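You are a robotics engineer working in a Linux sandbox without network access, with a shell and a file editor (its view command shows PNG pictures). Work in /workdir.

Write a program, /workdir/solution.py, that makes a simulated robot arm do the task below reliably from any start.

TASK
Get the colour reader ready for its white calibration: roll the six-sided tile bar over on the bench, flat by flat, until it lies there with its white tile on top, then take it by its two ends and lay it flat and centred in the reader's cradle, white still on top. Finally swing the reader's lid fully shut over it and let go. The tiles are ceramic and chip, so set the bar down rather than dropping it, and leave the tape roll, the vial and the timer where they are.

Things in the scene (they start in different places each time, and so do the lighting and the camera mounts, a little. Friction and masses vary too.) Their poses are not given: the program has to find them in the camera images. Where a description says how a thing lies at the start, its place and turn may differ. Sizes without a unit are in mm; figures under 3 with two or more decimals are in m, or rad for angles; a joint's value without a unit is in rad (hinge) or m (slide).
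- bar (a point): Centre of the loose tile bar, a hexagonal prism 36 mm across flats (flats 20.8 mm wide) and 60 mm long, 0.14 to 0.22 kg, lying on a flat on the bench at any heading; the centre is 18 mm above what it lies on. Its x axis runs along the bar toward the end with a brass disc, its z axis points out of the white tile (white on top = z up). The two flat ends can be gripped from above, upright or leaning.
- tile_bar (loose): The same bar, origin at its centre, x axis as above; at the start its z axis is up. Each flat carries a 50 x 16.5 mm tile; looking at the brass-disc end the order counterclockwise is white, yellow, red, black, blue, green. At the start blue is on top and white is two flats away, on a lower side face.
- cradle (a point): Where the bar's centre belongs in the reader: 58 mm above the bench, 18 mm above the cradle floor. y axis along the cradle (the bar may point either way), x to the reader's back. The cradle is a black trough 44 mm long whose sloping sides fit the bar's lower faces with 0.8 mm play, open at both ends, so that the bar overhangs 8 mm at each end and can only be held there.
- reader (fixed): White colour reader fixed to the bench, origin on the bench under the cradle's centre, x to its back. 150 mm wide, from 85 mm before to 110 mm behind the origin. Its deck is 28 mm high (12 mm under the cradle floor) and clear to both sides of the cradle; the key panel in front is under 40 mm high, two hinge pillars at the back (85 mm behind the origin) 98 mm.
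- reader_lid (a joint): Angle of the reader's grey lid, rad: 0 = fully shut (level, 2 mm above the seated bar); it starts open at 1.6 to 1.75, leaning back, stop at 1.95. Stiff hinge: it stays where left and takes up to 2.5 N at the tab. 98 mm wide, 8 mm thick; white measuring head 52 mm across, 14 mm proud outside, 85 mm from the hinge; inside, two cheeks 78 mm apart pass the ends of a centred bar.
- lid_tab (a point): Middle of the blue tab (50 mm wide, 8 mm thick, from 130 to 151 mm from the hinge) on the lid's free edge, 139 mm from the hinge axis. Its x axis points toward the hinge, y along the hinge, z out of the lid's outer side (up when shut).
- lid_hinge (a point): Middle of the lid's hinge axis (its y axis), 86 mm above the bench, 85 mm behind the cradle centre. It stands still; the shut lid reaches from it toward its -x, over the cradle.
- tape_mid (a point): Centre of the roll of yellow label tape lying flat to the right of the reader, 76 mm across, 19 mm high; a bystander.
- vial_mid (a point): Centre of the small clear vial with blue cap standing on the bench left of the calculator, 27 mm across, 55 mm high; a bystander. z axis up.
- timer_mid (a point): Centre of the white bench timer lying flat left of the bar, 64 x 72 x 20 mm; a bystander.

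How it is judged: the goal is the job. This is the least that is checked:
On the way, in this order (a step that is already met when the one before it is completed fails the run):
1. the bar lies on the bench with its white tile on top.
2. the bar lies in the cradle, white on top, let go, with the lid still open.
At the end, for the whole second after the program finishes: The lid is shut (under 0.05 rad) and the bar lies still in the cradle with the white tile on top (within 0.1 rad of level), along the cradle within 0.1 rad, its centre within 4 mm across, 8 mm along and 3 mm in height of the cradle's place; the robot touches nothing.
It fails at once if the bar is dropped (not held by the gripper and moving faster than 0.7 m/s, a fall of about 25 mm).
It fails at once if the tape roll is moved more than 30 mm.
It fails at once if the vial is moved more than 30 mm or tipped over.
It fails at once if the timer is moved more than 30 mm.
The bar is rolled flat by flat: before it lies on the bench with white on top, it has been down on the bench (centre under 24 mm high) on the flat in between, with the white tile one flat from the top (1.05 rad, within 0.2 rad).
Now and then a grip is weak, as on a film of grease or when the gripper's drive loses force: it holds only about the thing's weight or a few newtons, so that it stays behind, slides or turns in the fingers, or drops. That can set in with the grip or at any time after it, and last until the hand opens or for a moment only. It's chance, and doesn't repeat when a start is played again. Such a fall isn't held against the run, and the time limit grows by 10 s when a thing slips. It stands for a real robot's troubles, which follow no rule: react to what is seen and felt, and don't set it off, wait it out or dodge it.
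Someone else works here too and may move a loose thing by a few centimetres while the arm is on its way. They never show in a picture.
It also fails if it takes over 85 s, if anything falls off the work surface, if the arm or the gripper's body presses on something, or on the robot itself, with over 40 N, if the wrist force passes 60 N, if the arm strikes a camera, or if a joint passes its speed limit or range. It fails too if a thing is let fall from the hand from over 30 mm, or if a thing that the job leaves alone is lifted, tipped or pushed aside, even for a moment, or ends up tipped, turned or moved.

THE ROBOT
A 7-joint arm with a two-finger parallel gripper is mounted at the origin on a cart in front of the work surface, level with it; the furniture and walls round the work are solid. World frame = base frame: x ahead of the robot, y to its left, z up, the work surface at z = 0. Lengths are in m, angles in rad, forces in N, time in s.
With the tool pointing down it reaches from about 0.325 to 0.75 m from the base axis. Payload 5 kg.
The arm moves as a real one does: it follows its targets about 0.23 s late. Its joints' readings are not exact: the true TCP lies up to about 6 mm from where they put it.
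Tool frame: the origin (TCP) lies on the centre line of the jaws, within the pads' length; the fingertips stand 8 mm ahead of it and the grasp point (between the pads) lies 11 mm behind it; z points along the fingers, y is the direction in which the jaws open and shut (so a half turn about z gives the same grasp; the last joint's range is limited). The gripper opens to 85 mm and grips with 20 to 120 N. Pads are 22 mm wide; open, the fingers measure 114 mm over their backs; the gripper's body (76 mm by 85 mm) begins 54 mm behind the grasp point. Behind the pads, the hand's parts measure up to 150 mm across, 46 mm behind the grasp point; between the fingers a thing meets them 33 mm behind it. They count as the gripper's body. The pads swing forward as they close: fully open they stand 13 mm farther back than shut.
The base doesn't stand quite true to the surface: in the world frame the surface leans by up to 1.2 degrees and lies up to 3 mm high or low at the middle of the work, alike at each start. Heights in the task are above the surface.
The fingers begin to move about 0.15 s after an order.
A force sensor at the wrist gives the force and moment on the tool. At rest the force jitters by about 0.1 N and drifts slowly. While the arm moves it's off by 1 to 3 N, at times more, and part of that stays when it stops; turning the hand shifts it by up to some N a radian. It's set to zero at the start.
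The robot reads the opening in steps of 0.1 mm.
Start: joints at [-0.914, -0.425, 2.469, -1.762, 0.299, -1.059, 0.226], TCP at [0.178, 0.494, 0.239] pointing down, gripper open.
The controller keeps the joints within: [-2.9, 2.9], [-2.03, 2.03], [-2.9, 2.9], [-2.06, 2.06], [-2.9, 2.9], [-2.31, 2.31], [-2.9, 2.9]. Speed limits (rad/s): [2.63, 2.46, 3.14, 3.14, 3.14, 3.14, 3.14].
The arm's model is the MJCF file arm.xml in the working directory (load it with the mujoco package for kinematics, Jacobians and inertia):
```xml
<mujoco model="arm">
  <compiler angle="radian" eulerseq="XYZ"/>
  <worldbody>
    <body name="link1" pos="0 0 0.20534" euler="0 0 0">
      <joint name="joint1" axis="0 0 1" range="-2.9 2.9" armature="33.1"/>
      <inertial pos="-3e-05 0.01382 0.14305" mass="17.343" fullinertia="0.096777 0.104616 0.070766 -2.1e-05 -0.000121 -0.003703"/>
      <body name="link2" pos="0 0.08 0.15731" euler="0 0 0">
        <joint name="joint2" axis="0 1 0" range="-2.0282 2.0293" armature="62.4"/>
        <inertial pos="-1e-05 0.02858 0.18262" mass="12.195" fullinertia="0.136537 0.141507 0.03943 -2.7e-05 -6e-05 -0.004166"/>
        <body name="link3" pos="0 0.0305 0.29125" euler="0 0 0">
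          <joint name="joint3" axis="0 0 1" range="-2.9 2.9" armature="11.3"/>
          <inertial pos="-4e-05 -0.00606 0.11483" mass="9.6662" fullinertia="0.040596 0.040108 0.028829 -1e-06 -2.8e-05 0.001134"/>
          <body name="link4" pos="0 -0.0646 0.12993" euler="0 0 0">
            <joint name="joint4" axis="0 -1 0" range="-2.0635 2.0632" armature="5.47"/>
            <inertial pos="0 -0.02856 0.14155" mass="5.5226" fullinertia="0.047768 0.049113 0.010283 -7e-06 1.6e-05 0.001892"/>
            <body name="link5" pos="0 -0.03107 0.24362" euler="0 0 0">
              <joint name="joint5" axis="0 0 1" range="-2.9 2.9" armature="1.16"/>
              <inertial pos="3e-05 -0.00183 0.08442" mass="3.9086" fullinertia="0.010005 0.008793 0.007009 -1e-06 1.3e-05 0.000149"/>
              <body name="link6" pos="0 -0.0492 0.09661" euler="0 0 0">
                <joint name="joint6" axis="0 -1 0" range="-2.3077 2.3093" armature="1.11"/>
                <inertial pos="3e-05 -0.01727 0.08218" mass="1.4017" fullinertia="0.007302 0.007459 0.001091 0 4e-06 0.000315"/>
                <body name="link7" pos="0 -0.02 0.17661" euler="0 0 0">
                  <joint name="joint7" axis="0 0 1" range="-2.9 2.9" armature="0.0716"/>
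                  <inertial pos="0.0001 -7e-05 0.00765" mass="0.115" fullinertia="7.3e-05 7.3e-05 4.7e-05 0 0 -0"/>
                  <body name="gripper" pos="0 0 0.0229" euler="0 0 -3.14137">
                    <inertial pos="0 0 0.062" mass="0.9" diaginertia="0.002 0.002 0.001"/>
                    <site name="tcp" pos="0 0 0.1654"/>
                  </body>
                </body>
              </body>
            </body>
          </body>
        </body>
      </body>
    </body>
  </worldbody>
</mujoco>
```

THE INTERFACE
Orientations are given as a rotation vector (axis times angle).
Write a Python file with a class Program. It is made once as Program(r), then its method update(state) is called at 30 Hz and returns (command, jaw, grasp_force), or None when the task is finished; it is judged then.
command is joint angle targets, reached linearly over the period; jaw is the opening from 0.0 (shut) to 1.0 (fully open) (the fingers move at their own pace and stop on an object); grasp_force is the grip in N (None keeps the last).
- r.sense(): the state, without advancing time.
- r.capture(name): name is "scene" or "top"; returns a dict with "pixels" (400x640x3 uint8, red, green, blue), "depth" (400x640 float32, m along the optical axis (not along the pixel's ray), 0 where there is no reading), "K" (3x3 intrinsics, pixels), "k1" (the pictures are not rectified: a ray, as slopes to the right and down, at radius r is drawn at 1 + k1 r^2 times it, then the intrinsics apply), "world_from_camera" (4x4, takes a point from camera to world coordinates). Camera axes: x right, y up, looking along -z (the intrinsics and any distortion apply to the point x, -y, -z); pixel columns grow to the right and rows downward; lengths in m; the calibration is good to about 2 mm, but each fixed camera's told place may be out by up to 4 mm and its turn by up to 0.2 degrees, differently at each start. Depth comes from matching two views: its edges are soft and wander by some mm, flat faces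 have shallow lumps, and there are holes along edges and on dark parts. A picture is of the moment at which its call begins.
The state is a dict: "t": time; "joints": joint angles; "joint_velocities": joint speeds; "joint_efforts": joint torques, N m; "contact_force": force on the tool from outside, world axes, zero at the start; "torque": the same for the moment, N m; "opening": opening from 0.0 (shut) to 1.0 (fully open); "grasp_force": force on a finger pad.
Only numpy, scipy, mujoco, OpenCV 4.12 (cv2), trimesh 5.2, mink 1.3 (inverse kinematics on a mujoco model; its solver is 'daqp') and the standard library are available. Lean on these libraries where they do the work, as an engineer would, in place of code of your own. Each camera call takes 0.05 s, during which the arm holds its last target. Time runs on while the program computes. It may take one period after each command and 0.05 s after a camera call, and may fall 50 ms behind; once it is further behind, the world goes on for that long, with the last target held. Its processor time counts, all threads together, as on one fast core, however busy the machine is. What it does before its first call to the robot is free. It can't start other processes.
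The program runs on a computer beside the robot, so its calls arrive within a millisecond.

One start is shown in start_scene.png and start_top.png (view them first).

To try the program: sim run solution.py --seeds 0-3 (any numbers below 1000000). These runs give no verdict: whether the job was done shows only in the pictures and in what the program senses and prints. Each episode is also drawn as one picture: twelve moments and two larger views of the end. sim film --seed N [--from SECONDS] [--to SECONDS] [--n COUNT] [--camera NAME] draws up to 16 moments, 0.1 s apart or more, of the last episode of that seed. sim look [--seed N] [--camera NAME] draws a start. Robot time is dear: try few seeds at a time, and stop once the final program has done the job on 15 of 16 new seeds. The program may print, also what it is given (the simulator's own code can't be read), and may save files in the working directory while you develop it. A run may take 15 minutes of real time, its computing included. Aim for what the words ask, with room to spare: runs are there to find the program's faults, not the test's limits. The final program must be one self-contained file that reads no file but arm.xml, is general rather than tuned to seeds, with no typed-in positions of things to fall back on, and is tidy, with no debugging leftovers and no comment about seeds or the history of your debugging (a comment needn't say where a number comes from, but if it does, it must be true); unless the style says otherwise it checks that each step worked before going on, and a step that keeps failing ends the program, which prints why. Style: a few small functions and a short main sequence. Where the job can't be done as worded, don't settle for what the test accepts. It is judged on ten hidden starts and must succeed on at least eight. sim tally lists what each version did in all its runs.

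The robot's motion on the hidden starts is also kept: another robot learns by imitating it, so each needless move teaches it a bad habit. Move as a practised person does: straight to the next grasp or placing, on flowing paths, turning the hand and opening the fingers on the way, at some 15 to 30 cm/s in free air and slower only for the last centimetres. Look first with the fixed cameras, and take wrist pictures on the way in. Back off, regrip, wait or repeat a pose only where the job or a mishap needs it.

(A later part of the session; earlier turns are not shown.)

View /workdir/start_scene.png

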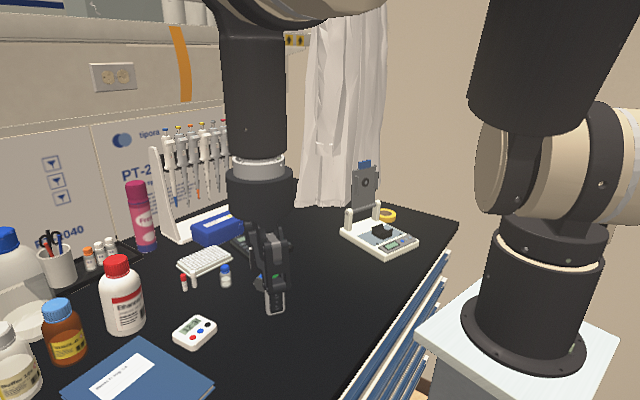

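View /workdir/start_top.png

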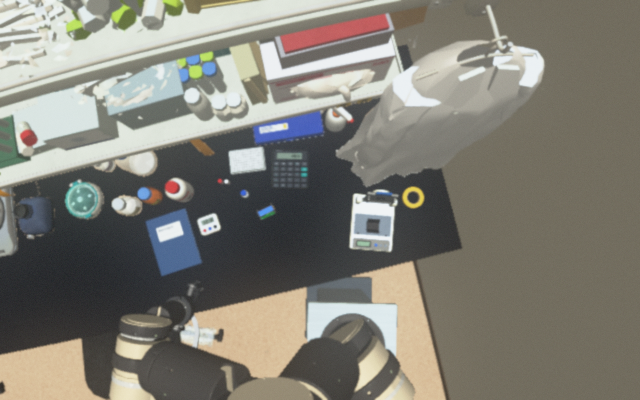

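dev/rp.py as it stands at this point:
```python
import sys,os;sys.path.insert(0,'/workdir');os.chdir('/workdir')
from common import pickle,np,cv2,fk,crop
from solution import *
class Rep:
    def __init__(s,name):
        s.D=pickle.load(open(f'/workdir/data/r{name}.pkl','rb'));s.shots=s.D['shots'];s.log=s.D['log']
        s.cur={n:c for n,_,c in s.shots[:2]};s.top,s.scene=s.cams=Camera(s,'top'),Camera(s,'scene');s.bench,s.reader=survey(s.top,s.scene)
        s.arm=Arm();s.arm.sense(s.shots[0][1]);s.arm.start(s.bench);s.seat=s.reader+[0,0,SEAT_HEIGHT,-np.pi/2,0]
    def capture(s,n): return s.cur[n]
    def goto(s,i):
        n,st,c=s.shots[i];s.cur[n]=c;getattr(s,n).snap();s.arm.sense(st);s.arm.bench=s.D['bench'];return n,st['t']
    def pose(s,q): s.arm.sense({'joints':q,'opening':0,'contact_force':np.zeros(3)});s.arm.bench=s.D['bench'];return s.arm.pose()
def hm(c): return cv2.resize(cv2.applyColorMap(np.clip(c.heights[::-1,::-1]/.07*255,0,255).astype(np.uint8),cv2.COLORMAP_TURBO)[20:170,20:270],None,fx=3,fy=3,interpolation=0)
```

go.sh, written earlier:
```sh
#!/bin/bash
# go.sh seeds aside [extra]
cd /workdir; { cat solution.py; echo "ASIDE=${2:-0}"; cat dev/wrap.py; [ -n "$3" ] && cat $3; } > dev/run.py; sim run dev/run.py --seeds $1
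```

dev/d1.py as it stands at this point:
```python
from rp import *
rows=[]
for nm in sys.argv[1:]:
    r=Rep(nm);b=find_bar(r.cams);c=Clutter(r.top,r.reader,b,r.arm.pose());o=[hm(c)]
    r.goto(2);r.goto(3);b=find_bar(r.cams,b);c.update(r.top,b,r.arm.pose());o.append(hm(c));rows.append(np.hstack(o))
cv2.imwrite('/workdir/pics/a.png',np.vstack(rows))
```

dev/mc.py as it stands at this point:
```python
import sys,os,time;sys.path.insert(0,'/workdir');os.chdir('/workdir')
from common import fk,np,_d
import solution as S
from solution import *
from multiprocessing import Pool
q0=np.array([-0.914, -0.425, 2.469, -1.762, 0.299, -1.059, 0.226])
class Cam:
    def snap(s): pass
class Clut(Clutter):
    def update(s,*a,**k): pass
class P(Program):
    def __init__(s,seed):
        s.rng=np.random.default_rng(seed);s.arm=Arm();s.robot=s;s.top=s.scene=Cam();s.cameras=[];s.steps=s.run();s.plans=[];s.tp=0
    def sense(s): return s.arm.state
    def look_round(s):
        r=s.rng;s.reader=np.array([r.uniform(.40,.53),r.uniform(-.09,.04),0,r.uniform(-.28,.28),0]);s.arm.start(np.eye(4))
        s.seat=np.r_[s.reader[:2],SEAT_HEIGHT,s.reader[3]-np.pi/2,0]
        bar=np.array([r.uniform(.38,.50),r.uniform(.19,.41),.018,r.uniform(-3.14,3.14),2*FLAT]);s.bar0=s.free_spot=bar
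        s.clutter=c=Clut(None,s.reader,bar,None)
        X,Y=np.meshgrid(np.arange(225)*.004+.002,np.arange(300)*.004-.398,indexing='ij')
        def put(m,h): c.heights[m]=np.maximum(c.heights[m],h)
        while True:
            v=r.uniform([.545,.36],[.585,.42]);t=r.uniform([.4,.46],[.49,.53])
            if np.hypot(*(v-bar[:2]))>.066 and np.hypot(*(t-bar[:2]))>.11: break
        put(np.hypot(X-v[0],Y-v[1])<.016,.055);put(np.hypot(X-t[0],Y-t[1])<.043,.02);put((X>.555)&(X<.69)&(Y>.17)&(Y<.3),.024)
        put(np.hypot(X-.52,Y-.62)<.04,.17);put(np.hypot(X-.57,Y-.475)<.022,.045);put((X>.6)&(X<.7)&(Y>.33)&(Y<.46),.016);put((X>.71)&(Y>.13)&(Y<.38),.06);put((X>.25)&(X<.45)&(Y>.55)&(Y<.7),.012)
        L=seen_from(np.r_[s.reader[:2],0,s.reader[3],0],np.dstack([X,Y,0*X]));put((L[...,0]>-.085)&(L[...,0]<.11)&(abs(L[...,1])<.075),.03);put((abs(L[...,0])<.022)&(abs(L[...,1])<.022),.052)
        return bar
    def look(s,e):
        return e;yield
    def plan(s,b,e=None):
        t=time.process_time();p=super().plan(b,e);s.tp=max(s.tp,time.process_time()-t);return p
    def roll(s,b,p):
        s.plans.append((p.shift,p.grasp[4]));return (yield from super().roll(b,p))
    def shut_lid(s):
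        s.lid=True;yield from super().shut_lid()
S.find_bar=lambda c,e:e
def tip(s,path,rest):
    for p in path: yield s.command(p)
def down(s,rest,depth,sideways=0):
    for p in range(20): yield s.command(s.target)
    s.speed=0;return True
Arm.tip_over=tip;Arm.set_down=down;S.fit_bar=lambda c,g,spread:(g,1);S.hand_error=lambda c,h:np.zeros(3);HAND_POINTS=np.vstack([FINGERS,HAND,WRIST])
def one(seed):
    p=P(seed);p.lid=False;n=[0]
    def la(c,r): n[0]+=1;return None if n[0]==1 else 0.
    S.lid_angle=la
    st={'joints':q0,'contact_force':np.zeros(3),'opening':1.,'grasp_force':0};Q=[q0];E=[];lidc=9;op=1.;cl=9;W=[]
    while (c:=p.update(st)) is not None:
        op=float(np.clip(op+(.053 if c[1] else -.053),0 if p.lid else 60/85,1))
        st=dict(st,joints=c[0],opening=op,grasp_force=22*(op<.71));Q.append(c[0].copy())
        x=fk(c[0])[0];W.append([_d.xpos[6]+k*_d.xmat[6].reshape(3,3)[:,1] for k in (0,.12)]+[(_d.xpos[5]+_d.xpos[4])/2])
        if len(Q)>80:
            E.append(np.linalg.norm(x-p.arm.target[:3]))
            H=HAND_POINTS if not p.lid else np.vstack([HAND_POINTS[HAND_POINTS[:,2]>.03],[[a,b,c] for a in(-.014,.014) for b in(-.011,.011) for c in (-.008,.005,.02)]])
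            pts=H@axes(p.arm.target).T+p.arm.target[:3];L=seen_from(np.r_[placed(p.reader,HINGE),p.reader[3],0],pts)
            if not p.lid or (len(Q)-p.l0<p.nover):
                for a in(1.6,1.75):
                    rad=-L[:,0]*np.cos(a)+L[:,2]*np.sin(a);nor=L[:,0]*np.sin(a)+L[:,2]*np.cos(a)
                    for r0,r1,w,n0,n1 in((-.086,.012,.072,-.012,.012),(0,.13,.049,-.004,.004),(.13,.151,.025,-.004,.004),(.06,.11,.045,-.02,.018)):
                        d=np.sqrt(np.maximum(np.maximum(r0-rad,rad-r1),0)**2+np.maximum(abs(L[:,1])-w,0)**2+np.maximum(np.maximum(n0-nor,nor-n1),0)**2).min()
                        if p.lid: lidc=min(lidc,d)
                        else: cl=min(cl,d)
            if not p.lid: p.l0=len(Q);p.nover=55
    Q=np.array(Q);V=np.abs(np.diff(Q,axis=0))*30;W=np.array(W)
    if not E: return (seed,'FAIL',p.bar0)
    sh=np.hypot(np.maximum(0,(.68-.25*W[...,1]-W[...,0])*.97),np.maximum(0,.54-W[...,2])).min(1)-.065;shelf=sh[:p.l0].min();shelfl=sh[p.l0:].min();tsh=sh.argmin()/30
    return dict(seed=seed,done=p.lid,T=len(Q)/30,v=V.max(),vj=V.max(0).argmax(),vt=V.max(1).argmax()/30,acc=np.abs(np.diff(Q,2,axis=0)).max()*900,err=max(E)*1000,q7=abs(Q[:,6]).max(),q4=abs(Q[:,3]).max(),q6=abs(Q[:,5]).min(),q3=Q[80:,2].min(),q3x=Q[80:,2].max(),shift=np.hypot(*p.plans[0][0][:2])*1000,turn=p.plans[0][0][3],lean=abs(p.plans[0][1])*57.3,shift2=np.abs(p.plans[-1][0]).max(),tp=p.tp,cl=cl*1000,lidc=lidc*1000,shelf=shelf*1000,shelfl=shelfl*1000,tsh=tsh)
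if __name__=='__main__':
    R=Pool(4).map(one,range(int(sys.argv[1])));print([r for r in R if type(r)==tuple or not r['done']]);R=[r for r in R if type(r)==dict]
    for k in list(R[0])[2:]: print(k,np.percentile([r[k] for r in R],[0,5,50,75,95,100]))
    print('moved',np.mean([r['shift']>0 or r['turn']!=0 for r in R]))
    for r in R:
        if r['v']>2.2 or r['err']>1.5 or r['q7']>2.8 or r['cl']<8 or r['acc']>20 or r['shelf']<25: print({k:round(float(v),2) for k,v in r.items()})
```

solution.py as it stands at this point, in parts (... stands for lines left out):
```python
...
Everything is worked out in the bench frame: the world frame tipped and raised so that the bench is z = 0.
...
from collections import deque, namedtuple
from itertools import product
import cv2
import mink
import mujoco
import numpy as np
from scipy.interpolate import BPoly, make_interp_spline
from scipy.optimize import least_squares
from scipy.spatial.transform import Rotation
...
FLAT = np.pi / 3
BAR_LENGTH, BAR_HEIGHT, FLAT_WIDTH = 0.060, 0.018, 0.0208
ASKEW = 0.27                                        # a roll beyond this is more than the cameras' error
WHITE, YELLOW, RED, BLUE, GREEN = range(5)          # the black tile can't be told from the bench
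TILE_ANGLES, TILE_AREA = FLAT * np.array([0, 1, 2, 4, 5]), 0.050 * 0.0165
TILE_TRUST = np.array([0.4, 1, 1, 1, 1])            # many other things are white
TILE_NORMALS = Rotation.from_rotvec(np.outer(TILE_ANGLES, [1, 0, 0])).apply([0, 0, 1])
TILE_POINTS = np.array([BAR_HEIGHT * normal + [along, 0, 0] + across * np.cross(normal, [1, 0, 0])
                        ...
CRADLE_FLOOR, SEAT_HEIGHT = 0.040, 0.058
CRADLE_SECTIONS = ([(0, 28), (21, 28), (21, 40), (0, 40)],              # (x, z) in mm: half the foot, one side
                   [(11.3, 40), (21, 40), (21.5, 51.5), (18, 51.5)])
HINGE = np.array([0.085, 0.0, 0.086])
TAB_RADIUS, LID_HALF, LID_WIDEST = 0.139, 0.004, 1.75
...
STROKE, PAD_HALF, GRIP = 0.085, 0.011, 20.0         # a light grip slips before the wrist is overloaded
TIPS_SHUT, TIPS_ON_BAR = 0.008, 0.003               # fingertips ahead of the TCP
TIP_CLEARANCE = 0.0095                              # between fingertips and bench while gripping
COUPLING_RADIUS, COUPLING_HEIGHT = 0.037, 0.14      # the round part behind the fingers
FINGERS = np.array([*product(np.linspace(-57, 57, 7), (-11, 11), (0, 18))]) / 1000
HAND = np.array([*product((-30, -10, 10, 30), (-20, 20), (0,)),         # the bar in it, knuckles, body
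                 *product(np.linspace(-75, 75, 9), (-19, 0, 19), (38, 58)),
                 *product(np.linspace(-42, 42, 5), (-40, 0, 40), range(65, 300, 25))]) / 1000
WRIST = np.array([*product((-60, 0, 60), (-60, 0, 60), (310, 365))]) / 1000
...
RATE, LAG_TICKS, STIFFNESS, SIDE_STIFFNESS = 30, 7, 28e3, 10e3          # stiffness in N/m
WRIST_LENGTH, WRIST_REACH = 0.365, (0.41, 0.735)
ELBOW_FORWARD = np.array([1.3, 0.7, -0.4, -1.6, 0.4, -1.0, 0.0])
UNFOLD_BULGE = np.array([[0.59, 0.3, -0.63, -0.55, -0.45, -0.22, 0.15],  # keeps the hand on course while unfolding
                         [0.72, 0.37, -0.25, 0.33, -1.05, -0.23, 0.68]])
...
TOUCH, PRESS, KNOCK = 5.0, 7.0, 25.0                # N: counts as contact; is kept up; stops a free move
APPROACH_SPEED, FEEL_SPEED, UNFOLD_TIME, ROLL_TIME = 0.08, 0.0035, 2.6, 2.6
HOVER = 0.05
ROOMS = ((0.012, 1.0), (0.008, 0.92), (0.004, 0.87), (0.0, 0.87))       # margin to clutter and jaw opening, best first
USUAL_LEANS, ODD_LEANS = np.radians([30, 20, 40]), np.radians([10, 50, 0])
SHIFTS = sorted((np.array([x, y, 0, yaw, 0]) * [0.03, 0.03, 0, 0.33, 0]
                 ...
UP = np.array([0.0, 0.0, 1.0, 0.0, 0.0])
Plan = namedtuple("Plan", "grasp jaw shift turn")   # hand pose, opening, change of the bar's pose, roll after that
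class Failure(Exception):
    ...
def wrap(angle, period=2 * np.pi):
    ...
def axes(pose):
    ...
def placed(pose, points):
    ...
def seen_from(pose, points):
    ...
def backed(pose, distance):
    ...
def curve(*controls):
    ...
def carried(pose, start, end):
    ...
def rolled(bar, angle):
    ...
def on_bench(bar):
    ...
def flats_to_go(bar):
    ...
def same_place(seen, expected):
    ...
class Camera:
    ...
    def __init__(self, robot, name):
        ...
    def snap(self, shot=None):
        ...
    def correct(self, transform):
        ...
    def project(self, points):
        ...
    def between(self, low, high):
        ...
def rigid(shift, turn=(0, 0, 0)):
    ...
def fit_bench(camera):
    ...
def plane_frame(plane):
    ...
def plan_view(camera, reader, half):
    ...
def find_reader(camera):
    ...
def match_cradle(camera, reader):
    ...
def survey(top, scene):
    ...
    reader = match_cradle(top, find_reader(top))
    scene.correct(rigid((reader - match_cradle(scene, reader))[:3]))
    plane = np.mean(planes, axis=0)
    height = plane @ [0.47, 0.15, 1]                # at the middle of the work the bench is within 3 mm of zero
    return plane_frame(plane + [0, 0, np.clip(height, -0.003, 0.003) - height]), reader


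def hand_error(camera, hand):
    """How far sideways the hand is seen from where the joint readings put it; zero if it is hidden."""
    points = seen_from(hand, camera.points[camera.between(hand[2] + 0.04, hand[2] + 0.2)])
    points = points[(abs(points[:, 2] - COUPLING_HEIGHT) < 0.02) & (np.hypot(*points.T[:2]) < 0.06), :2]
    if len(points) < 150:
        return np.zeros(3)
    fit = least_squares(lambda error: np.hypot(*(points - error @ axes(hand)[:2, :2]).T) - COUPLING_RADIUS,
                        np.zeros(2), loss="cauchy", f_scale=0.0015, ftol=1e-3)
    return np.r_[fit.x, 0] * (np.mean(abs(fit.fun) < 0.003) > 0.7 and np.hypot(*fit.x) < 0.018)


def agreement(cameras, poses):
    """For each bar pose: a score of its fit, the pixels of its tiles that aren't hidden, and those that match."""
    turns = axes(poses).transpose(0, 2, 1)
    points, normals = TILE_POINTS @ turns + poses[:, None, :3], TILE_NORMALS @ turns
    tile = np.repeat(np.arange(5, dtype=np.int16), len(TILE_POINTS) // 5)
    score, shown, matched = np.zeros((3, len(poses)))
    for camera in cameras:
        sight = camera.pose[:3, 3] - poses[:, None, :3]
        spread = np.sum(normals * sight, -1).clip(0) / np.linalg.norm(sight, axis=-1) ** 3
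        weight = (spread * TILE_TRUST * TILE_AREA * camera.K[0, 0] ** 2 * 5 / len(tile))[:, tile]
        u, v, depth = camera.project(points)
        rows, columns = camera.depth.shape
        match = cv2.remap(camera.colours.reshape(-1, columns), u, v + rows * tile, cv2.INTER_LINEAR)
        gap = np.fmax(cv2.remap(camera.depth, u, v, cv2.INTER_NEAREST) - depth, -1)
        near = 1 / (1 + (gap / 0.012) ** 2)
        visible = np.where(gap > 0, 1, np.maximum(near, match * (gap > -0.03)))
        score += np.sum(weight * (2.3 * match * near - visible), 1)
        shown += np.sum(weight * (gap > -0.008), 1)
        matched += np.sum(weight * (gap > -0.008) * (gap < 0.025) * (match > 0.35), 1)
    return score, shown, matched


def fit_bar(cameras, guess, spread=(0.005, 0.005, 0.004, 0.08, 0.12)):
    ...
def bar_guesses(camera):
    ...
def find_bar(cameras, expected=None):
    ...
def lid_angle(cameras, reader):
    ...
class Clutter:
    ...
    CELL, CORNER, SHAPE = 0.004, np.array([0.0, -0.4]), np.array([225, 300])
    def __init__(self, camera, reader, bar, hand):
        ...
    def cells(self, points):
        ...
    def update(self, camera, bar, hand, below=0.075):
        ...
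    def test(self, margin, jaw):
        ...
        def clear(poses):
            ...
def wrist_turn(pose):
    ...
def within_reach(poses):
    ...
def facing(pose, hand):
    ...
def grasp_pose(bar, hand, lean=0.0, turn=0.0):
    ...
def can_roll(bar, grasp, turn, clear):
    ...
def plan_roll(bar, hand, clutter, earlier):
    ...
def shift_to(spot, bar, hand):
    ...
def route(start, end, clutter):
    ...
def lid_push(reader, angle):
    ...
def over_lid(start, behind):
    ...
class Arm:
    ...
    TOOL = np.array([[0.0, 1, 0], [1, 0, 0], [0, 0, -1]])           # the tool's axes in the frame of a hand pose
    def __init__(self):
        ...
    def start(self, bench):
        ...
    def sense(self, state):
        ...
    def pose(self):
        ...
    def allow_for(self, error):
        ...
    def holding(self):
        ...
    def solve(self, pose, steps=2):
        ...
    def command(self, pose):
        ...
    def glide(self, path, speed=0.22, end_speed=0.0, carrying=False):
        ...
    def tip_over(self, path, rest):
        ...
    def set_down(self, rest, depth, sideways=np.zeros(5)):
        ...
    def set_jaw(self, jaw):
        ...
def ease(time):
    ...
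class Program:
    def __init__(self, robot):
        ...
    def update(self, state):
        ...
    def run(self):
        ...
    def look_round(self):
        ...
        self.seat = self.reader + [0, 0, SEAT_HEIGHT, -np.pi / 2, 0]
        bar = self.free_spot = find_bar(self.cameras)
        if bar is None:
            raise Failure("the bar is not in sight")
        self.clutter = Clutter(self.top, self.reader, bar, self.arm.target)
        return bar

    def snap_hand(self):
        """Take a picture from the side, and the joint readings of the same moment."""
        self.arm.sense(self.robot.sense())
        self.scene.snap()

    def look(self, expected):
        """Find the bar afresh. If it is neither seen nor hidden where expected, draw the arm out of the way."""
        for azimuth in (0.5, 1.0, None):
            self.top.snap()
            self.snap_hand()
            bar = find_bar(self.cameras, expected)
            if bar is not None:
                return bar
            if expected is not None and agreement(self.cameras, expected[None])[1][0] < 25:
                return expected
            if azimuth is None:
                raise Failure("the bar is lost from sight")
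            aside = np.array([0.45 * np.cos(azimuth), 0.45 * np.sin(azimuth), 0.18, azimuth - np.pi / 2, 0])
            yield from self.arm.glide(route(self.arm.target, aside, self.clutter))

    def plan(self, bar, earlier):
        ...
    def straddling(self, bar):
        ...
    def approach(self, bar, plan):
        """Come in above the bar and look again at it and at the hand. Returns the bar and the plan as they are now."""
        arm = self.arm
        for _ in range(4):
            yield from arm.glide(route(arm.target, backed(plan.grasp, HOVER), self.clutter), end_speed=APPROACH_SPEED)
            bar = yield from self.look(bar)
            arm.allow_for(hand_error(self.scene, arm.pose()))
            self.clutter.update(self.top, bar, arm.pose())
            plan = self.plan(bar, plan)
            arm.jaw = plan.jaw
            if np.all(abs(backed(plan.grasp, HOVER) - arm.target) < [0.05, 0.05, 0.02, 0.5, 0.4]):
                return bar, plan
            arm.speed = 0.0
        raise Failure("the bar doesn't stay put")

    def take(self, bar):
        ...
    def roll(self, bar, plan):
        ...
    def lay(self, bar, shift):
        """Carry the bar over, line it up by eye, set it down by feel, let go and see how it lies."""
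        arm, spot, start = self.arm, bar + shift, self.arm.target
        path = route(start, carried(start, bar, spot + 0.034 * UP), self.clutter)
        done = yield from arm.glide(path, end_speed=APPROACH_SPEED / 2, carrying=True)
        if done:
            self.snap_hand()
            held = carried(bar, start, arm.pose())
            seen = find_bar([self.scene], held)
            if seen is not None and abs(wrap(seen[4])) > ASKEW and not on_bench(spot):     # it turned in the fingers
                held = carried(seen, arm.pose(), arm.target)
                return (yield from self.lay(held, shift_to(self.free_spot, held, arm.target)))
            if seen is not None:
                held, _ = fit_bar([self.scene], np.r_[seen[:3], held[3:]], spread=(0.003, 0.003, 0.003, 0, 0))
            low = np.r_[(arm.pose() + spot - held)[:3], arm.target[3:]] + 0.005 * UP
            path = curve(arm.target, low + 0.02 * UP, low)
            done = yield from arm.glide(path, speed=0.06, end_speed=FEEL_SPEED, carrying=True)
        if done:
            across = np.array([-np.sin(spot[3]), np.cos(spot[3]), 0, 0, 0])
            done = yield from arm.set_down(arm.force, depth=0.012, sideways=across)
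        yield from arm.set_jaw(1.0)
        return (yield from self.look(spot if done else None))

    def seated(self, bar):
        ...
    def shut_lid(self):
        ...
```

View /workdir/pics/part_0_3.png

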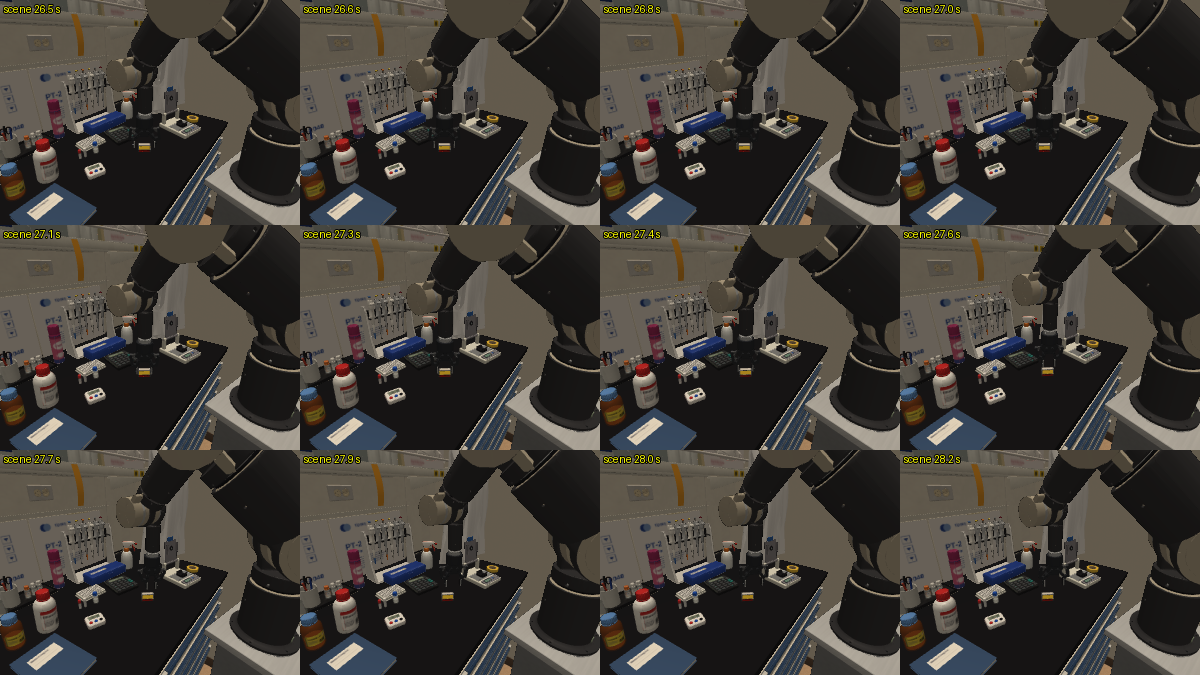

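```bash
cd /workdir/dev && cat > d7.py <<'E'
from rp import *
import solution as S
ims=[]
for nm in sys.argv[1:]:
    r=Rep(nm)
    for i,(n,st,c) in enumerate(r.shots):
        if n!='scene' or i<2: continue
        r.goto(i);r.arm.bench=r.bench;hand=r.arm.pose();cam=r.scene
        points = seen_from(hand, cam.points[cam.between(hand[2] + 0.04, hand[2] + 0.2)])
        points = points[(abs(points[:, 2] - COUPLING_HEIGHT) < 0.02) & (np.hypot(*points.T[:2]) < 0.06), :2]
        if len(points)<10: print(nm,'%.1f'%st['t'],len(points));continue
        fit = least_squares(lambda error: np.hypot(*(points - error @ axes(hand)[:2, :2]).T) - COUPLING_RADIUS,np.zeros(2), loss="cauchy", f_scale=0.0015, ftol=1e-3)
        print(nm,'%.1f'%st['t'],(hand*1000).round(),len(points),(fit.x*1000).round(1),np.mean(abs(fit.fun)<.003).round(2),np.mean(abs(fit.fun)<.004).round(2),'v',np.abs(st['joint_velocities']).max().round(2))
E
python d7.py 70127 14778 49774 72602
```

```text
70127 2.9 0
70127 3.9 0
70127 11.6 2
70127 12.2 0
70127 17.5 0
70127 22.2 [  449.   289.    14. -2245.   -28.] 476 [-3.4  2.9] 0.95 0.97 v 0.23
70127 24.3 [  460.   107.    69. -1897.    -0.] 406 [-2.3  2. ] 0.94 0.97 v 0.03
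70127 25.4 [  442.   212.    70. -2188.     1.] 480 [-3.3  3. ] 0.98 0.99 v 0.49
70127 26.4 [  442.   221.    15. -2234.    -0.] 430 [-3.   3.6] 0.94 0.96 v 0.04
70127 28.0 [  449.   159.    54. -2091.     0.] 430 [-3.   3.4] 0.95 0.99 v 0.04
70127 28.8 [  442.   195.    68. -2151.     1.] 466 [-3.3  2.9] 0.94 0.97 v 0.31
70127 29.8 [  440.   205.    15. -2174.    -0.] 424 [-2.   3.9] 0.95 0.98 v 0.04
70127 32.1 [  472.   -67.    92. -1573.     5.] 334 [-0.1  3. ] 0.91 0.95 v 0.36
70127 35.4 [  468.   -76.    52. -1538.     1.] 325 [0.1 2.6] 0.91 0.94 v 0.01
70127 43.5 [  425.   -79.   146. -1537.    17.] 380 [0.1 2.2] 0.88 0.94 v 0.21
14778 2.8 [ 459.  351.   73.  263. -355.] 527 [-1.5  6.9] 0.94 0.95 v 0.39
14778 4.5 [488. 312.  23. 232.  -2.] 480 [0.7 8.6] 0.97 0.99 v 0.06
14778 11.6 [ 457.  293.   18.  -96. -511.] 414 [-0.1  7.1] 0.94 0.96 v 0.18
14778 16.3 [453. 273.  10. -90.  24.] 496 [0.6 8.1] 0.97 0.97 v 0.39
14778 18.8 [  479.    -5.    91. -1705.     1.] 372 [2.6 8.1] 0.94 0.96 v 0.32
14778 21.9 [  478.   -15.    57. -1766.     1.] 351 [2.5 7.5] 0.91 0.94 v 0.01
14778 29.2 [  434.    -4.   150. -1765.    16.] 422 [1.9 6. ] 0.91 0.96 v 0.22
49774 2.9 [  476.   391.    76. -1383.  -172.] 619 [-1.6 10.9] 0.94 0.97 v 0.45
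49774 3.9 [  477.   390.    23. -1418.  -175.] 555 [-0.7  7.2] 0.94 0.98 v 0.04
49774 10.3 [  458.   392.    18. -1754.  -334.] 599 [-1.2  7.6] 0.92 0.95 v 0.25
49774 15.2 [  440.   395.    15. -1759.    27.] 574 [-0.8  6.7] 0.96 0.98 v 0.27
49774 18.1 [  495.   -24.    91. -1810.     2.] 342 [2.  7.4] 0.91 0.96 v 0.14
49774 23.1 [  494.   -41.    55. -1809.     3.] 335 [2.5 7.7] 0.88 0.96 v 0.0
49774 30.9 [  451.   -22.   148. -1808.    16.] 382 [0.8 6. ] 0.9 0.95 v 0.21
72602 2.8 [ 435.  246.   72. -720.  143.] 523 [-4.5  9.5] 0.96 0.97 v 0.56
72602 3.8 [ 452.  238.   19. -755.  173.] 461 [-4.8  9.2] 0.95 0.98 v 0.08
72602 10.7 [ 428.  257.   18. -101.  337.] 523 [-4.9  9.9] 0.96 0.99 v 0.37
72602 15.6 [430. 280.  13. -99. -17.] 501 [-4.3 10.7] 0.97 0.98 v 0.27
72602 16.2 [423. 292.   9. -87.   0.] 541 [-5.2  9.9] 0.94 0.97 v 0.08
72602 18.6 [  517.    30.    88. -1303.     3.] 364 [-3.9 10.1] 0.93 0.96 v 0.23
72602 22.1 [  530.    19.    50. -1349.     2.] 347 [-2.1 10.6] 0.95 0.99 v 0.01
72602 28.4 [  474.    12.   150. -1348.    17.] 409 [-2.5  9.3] 0.94 0.97 v 0.2
```

```bash
cd /workdir/dev && sed -e "s/n!='scene'/n!='top'/; s/cam=r.scene/cam=r.top/" d7.py > d8.py && python d8.py 70127 14778 49774 72602; python - <<'E'
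from rp import *
r=Rep('70127');print(r.scene.pose[:3,3],r.top.pose[:3,3])
cv2.imwrite('/workdir/pics/a.png',np.hstack([r.shots[i][2]['pixels'][...,::-1] for i in (2,3)]))
E
```

View /workdir/pics/a.png

```text
70127 2.9 [  398.   320.    59. -2187.   498.] 160 [3.1 2.1] 0.79 0.89 v 0.34
70127 3.9 [  419.   312.    21. -2286.   525.] 138 [-2.6 -0.7] 0.88 0.94 v 0.11
70127 11.6 [  433.   300.    16. -2277.   500.] 141 [-1.6  1. ] 0.87 0.93 v 0.39
70127 12.2 [  426.   306.    18. -2265.   523.] 134 [-3.  -0.1] 0.85 0.95 v 0.17
70127 17.5 [  433.   299.    16. -2246.   500.] 133 [-1.9  0.5] 0.83 0.92 v 0.38
70127 22.1 [  449.   289.    14. -2245.   -41.] 39 [-0.7  2.7] 0.95 1.0 v 0.3
70127 24.2 8
70127 25.4 [  443.   205.    71. -2172.     1.] 23 [0.5 3.8] 1.0 1.0 v 0.6
70127 26.4 [  442.   221.    16. -2234.    -0.] 19 [-2.9  7.2] 0.89 0.95 v 0.06
70127 28.0 [  450.   159.    55. -2094.     1.] 20 [-1.7  3. ] 0.9 0.9 v 0.05
70127 28.8 [  443.   190.    67. -2144.    -0.] 18 [0.8 4.7] 0.94 0.94 v 0.39
70127 29.8 [  440.   205.    16. -2174.    -0.] 29 [1.  5.2] 0.76 0.79 v 0.05
70127 35.3 0
14778 2.8 [ 457.  354.   74.  257. -356.] 135 [-2.   3.4] 0.8 0.91 v 0.48
14778 4.5 [488. 311.  23. 232.  -3.] 40 [ 3.6 11. ] 0.9 0.92 v 0.07
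14778 11.5 [ 457.  294.   18.  -95. -506.] 148 [1.1 2.8] 0.89 0.94 v 0.21
14778 16.3 [452. 274.  10. -89.  39.] 23 [ 1.8 10.3] 0.74 0.74 v 0.52
14778 21.9 2
49774 2.8 [  473.   391.    78. -1374.  -171.] 97 [ 2.8 10.9] 0.96 0.99 v 0.54
49774 3.8 [  477.   390.    24. -1418.  -176.] 78 [2.7 5.3] 0.83 0.92 v 0.05
49774 10.3 [  458.   392.    18. -1755.  -326.] 16 [7.6 9.2] 0.69 0.75 v 0.33
49774 15.1 [  440.   395.    15. -1760.    39.] 57 [1.8 3.2] 0.89 0.96 v 0.35
49774 23.0 3
72602 2.8 7
72602 3.7 6
72602 10.7 0
72602 15.5 [429. 281.  13. -98. -29.] 44 [-5.  12.6] 0.91 0.95 v 0.36
72602 16.1 [424. 290.   9. -89.  -0.] 33 [-3.3 11.2] 1.0 1.0 v 0.1
72602 22.1 3
Traceback (most recent call last):
  File "<stdin>", line 1, in <module>
  File "/workdir/dev/rp.py", line 2, in <module>
    from common import pickle,np,cv2,fk,crop
ModuleNotFoundError: No module named 'common'
```

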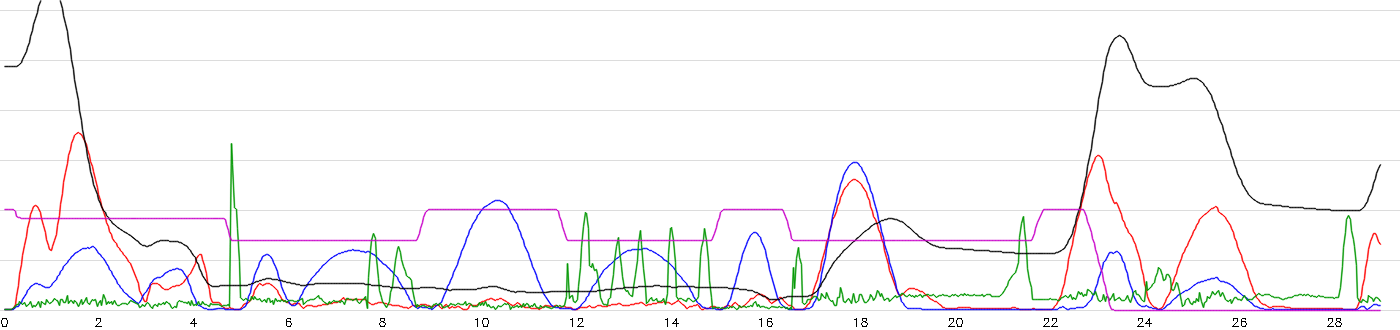

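```bash
cd /workdir && python - <<'E'
s=open('solution.py').read()
old=s[s.index("def hand_error("):s.index("def agreement(")]
new='''def hand_error(views):
    """How far sideways the hand is seen from its pose in some (camera, pose) pairs; zero if it is hidden."""
    points = np.vstack([seen_from(hand, camera.points[camera.between(hand[2] + 0.04, hand[2] + 0.2)])
                        for camera, hand in views])
    points = points[(abs(points[:, 2] - COUPLING_HEIGHT) < 0.02) & (np.hypot(*points.T[:2]) < 0.06), :2]
    if len(points) < 100:
        return np.zeros(3)
    turn = axes(views[0][1])[:2, :2]
    fit = least_squares(lambda error: np.hypot(*(points - error @ turn).T) - COUPLING_RADIUS,
                        np.zeros(2), loss="cauchy", f_scale=0.0015, ftol=1e-3)
    return np.r_[fit.x, 0] * (np.mean(abs(fit.fun) < 0.003) > 0.7 and np.hypot(*fit.x) < 0.018)


'''
s=s.replace(old,new)
old=s[s.index("    def snap_hand("):s.index("    def look(self")]
new='''    def snap(self, camera):
        """Take a picture. Returns the hand's pose at that moment."""
        self.arm.sense(self.robot.sense())
        camera.snap()
        return self.arm.pose()

'''
s=s.replace(old,new)
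s=s.replace("""            self.top.snap()
            self.snap_hand()
""","""            self.views = [(camera, self.snap(camera)) for camera in self.cameras]
""")
s=s.replace("hand_error(self.scene, arm.pose())","hand_error(self.views)")
s=s.replace("""            self.snap_hand()
            held = carried(bar, start, arm.pose())
""","""            held = carried(bar, start, self.snap(self.scene))
""")
open('solution.py','w').write(s)
m=open('dev/mc.py').read()
m=m.replace("S.hand_error=lambda c,h:np.zeros(3)","S.hand_error=lambda v:np.zeros(3)").replace("class P(Program):\n","class P(Program):\n    views=None\n")
open('dev/mc.py','w').write(m)
E
grep -n snap_hand solution.py; dev/go.sh 6-9 0
```

```text
seed 6: ran (31.15 s, 0.18 s of it while the program computed)
  peaks (forces smoothed over 0.04 s; joint_speed as a share of its limit): {'wrist_N': 23.56, 'joint_speed': 0.57}
  printed:
    held [448, -45, 98, 4639, 5] seen-exp ([8, -2, -1, 20, -56], array([ 54., 102.,  93.]))
    log 99972
      0.1 reader [446, -56, -52] bar [455, 282, 18, 5266, 2094] z0 0
      2.8   look [456, 281, 18, 5279, 2094] diff [1, -1, 0, 13, 0] [ 92. 111. 111.]
      2.8   hand error [-3, 6, 0]
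      3.8   look [455, 282, 18, 5283, 2094] diff [-1, 2, 0, 4, 0] [56. 77. 75.]
      4.2 roll shift [-30, 0, 0, -990, 0] lean 10 jaw 1.0
      8.6   tip_over None 2.6s maxF 22 touch 0.10 shift [ 0.  0. -3.]
      8.7   set_down True 0.1s maxF 25 touch 1.00 shift [0.  0.  0.6]
     11.4   look [448, 269, 18, 4299, 1047] diff [3, -3, 0, 11, 0] [135. 198. 191.]
     11.8 roll shift [0, 0, 0, 0, 0] lean 30 jaw 1.0
     14.4   tip_over None 2.6s maxF 23 touch 0.44 shift [0.  0.  0.7]
     14.5   set_down True 0.1s maxF 14 touch 1.00 shift [0.  0.  0.1]
     15.9   look [467, 261, 18, 4314, 0] diff [4, -3, 0, 25, 0] [160. 198. 196.]
     16.4 lay
     21.2   set_down True 1.8s maxF 27 touch 0.07 shift [-0.7  0.  -5. ]
     21.5   look [447, -54, 58, 4703, 46] diff [1, 2, 0, 42, 46] [44. 81. 72.]
     21.5   laid (along, across, z) [-2, 1, 0]
     21.5 lid 1.6993425687644905
     28.9   set_down True 2.8s maxF 18 touch 0.06 shift [ 0.   0.  -8.8]
     29.7 DONE lid 0.01292286722865997
seed 7: ran (33.64 s, 0.11 s of it while the program computed)
  peaks (forces smoothed over 0.04 s; joint_speed as a share of its limit): {'wrist_N': 29.56, 'joint_speed': 0.55}
  printed:
    held [472, 19, 97, 1445, -3] seen-exp ([6, -5, -1, 24, -3], array([ 78., 125., 121.]))
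    log 85413
      0.1 reader [473, 8, -123] bar [447, 372, 18, 2151, 2094] z0 -3
      2.9   look [447, 372, 18, 2181, 2094] diff [0, 0, 0, 30, 0] [114. 177. 171.]
      2.9   hand error [-5, 9, 0]
      3.9   look [448, 372, 18, 2201, 2094] diff [1, 0, 0, 20, 0] [131. 157. 154.]
      4.3 roll shift [0, 0, 0, -660, 0] lean -20 jaw 1.0
      8.2   tip_over None 2.6s maxF 3 touch 0.34 shift [ 0.   0.  -4.3]
     10.3   set_down True 2.1s maxF 9 touch 0.80 shift [ 0.   0.  -6.6]
     12.7   look [430, 369, 18, 1544, 1047] diff [4, -4, 0, 23, 0] [217. 221. 221.]
     13.1 roll shift [0, 0, 0, 0, 0] lean -30 jaw 1.0
     15.7   tip_over None 2.6s maxF 37 touch 0.68 shift [0.  0.  3.3]
     15.9   set_down True 0.2s maxF 10 touch 1.00 shift [0.  0.  0.1]
     17.3   look [407, 370, 18, 1509, 0] diff [1, -4, 0, -12, 0] [203. 227. 227.]
     17.7 lay
     24.6   set_down False 3.6s maxF 4 touch 0.52 shift [  0.    0.  -12.7]
     24.9   look [474, 10, 57, 1522, -49] diff None [53. 99. 90.]
     24.9   laid (along, across, z) [-1, 1, -1]
     24.9 lid 1.7086169485668488
     31.6   set_down True 2.0s maxF 17 touch 0.08 shift [ 0.  0. -6.]
     32.3 DONE lid 0.008975706108857876
seed 8: ran (30.42 s, 0.12 s of it while the program computed)
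  peaks (forces smoothed over 0.04 s; joint_speed as a share of its limit): {'wrist_N': 20.46, 'joint_speed': 0.56}; upsets: ['tile_bar was moved 16 mm at 2.2 s']
  printed:
    held [441, 36, 97, 4903, 4] seen-exp ([0, 0, 1, 22, -92], array([56., 89., 83.]))
    log 15874
      0.1 reader [450, 29, 138] bar [477, 242, 18, 5504, 2094] z0 0
      2.9   look [486, 255, 18, 5500, 2094] diff [9, 13, 0, -3, 0] [116. 146. 143.]
      2.9   hand error [-2, 4, 0]
      3.9   look HIDDEN diff [0, 0, 0, 0, 0] [-1.  6.  6.]
      4.3 roll shift [-30, 0, 0, 660, 0] lean 20 jaw 1.0
      8.3   tip_over None 2.6s maxF 15 touch 0.51 shift [ 0.   0.  -1.7]
      8.4   set_down True 0.1s maxF 16 touch 1.00 shift [0.  0.  0.3]
     10.8   look [457, 275, 18, 6151, 1047] diff [-2, 0, 0, -10, 0] [165. 231. 225.]
     11.2 roll shift [0, 0, 0, 0, 0] lean 30 jaw 1.0
     13.8   tip_over None 2.6s maxF 22 touch 0.67 shift [0.  0.  1.9]
     13.9   set_down True 0.1s maxF 12 touch 1.00 shift [0.  0.  0.2]
     15.4   look [459, 297, 18, 6147, 0] diff [-2, 1, 0, -14, 0] [ 95. 101.  99.]
     15.8 lay
     20.5   set_down True 1.6s maxF 24 touch 0.28 shift [-1.1 -0.2 -4.4]
     20.8   look [450, 30, 58, 4876, 22] diff [0, 1, 0, 26, 22] [58. 82. 76.]
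     20.8   laid (along, across, z) [-1, 0, 0]
     20.8 lid None
     28.3   set_down True 2.9s maxF 20 touch 0.06 shift [ 0.   0.  -9.1]
     29.1 DONE lid 0.01571914596708235
seed 9: ran (30.14 s, 0.14 s of it while the program computed)
  peaks (forces smoothed over 0.04 s; joint_speed as a share of its limit): {'wrist_N': 48.12, 'joint_speed': 0.55}; upsets: ['tile_bar was moved 22 mm at 1.9 s']
  printed:
    held [482, -6, 97, 1752, -2] seen-exp ([6, 1, -2, 64, -68], array([43., 69., 65.]))
    log 67725
      0.1 reader [485, -15, 131] bar [435, 314, 18, 2708, 2094] z0 -1
      2.9   look [416, 304, 18, 2706, 2094] diff [-19, -10, 0, -2, 0] [180. 229. 221.]
      2.9   hand error [-4, 7, 0]
      4.2   look [415, 304, 18, 2709, 2094] diff [0, 0, 0, 3, 0] [129. 167. 157.]
      4.6 roll shift [0, 0, 0, 330, 0] lean -40 jaw 1.0
      8.2   tip_over None 2.6s maxF 13 touch 0.38 shift [ 0.  0. -0.]
      8.6   set_down True 0.4s maxF 39 touch 0.31 shift [0.  0.  0.4]
     10.8   look [421, 279, 18, 3018, 1047] diff [8, -4, 0, -18, 0] [ 84. 130. 122.]
     11.2 roll shift [0, 0, 0, 0, 0] lean -40 jaw 1.0
     13.8   tip_over None 2.6s maxF 13 touch 0.33 shift [0.  0.  1.1]
     14.2   set_down True 0.4s maxF 53 touch 0.29 shift [0.  0.  0.9]
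     15.5   look [416, 260, 18, 3047, 0] diff [4, -2, 0, 11, 0] [115. 132. 129.]
     15.9 lay
     20.8   set_down True 2.0s maxF 18 touch 0.07 shift [-0.3 -0.  -5.8]
     21.1   look [486, -15, 58, 1764, -58] diff [0, 0, 0, 62, -58] [39. 68. 64.]
     21.1   laid (along, across, z) [0, 0, 0]
     21.1 lid 1.5648327429859634
     28.1   set_down True 2.5s maxF 18 touch 0.07 shift [ 0.   0.  -7.7]
     28.8 DONE lid 0.015263122786049438
seed 6 drawn, picture: /workdir/pics/film_26_6.png
seed 7 drawn, picture: /workdir/pics/film_26_7.png
seed 8 drawn, picture: /workdir/pics/film_26_8.png
seed 9 drawn, picture: /workdir/pics/film_26_9.png
4 run
```

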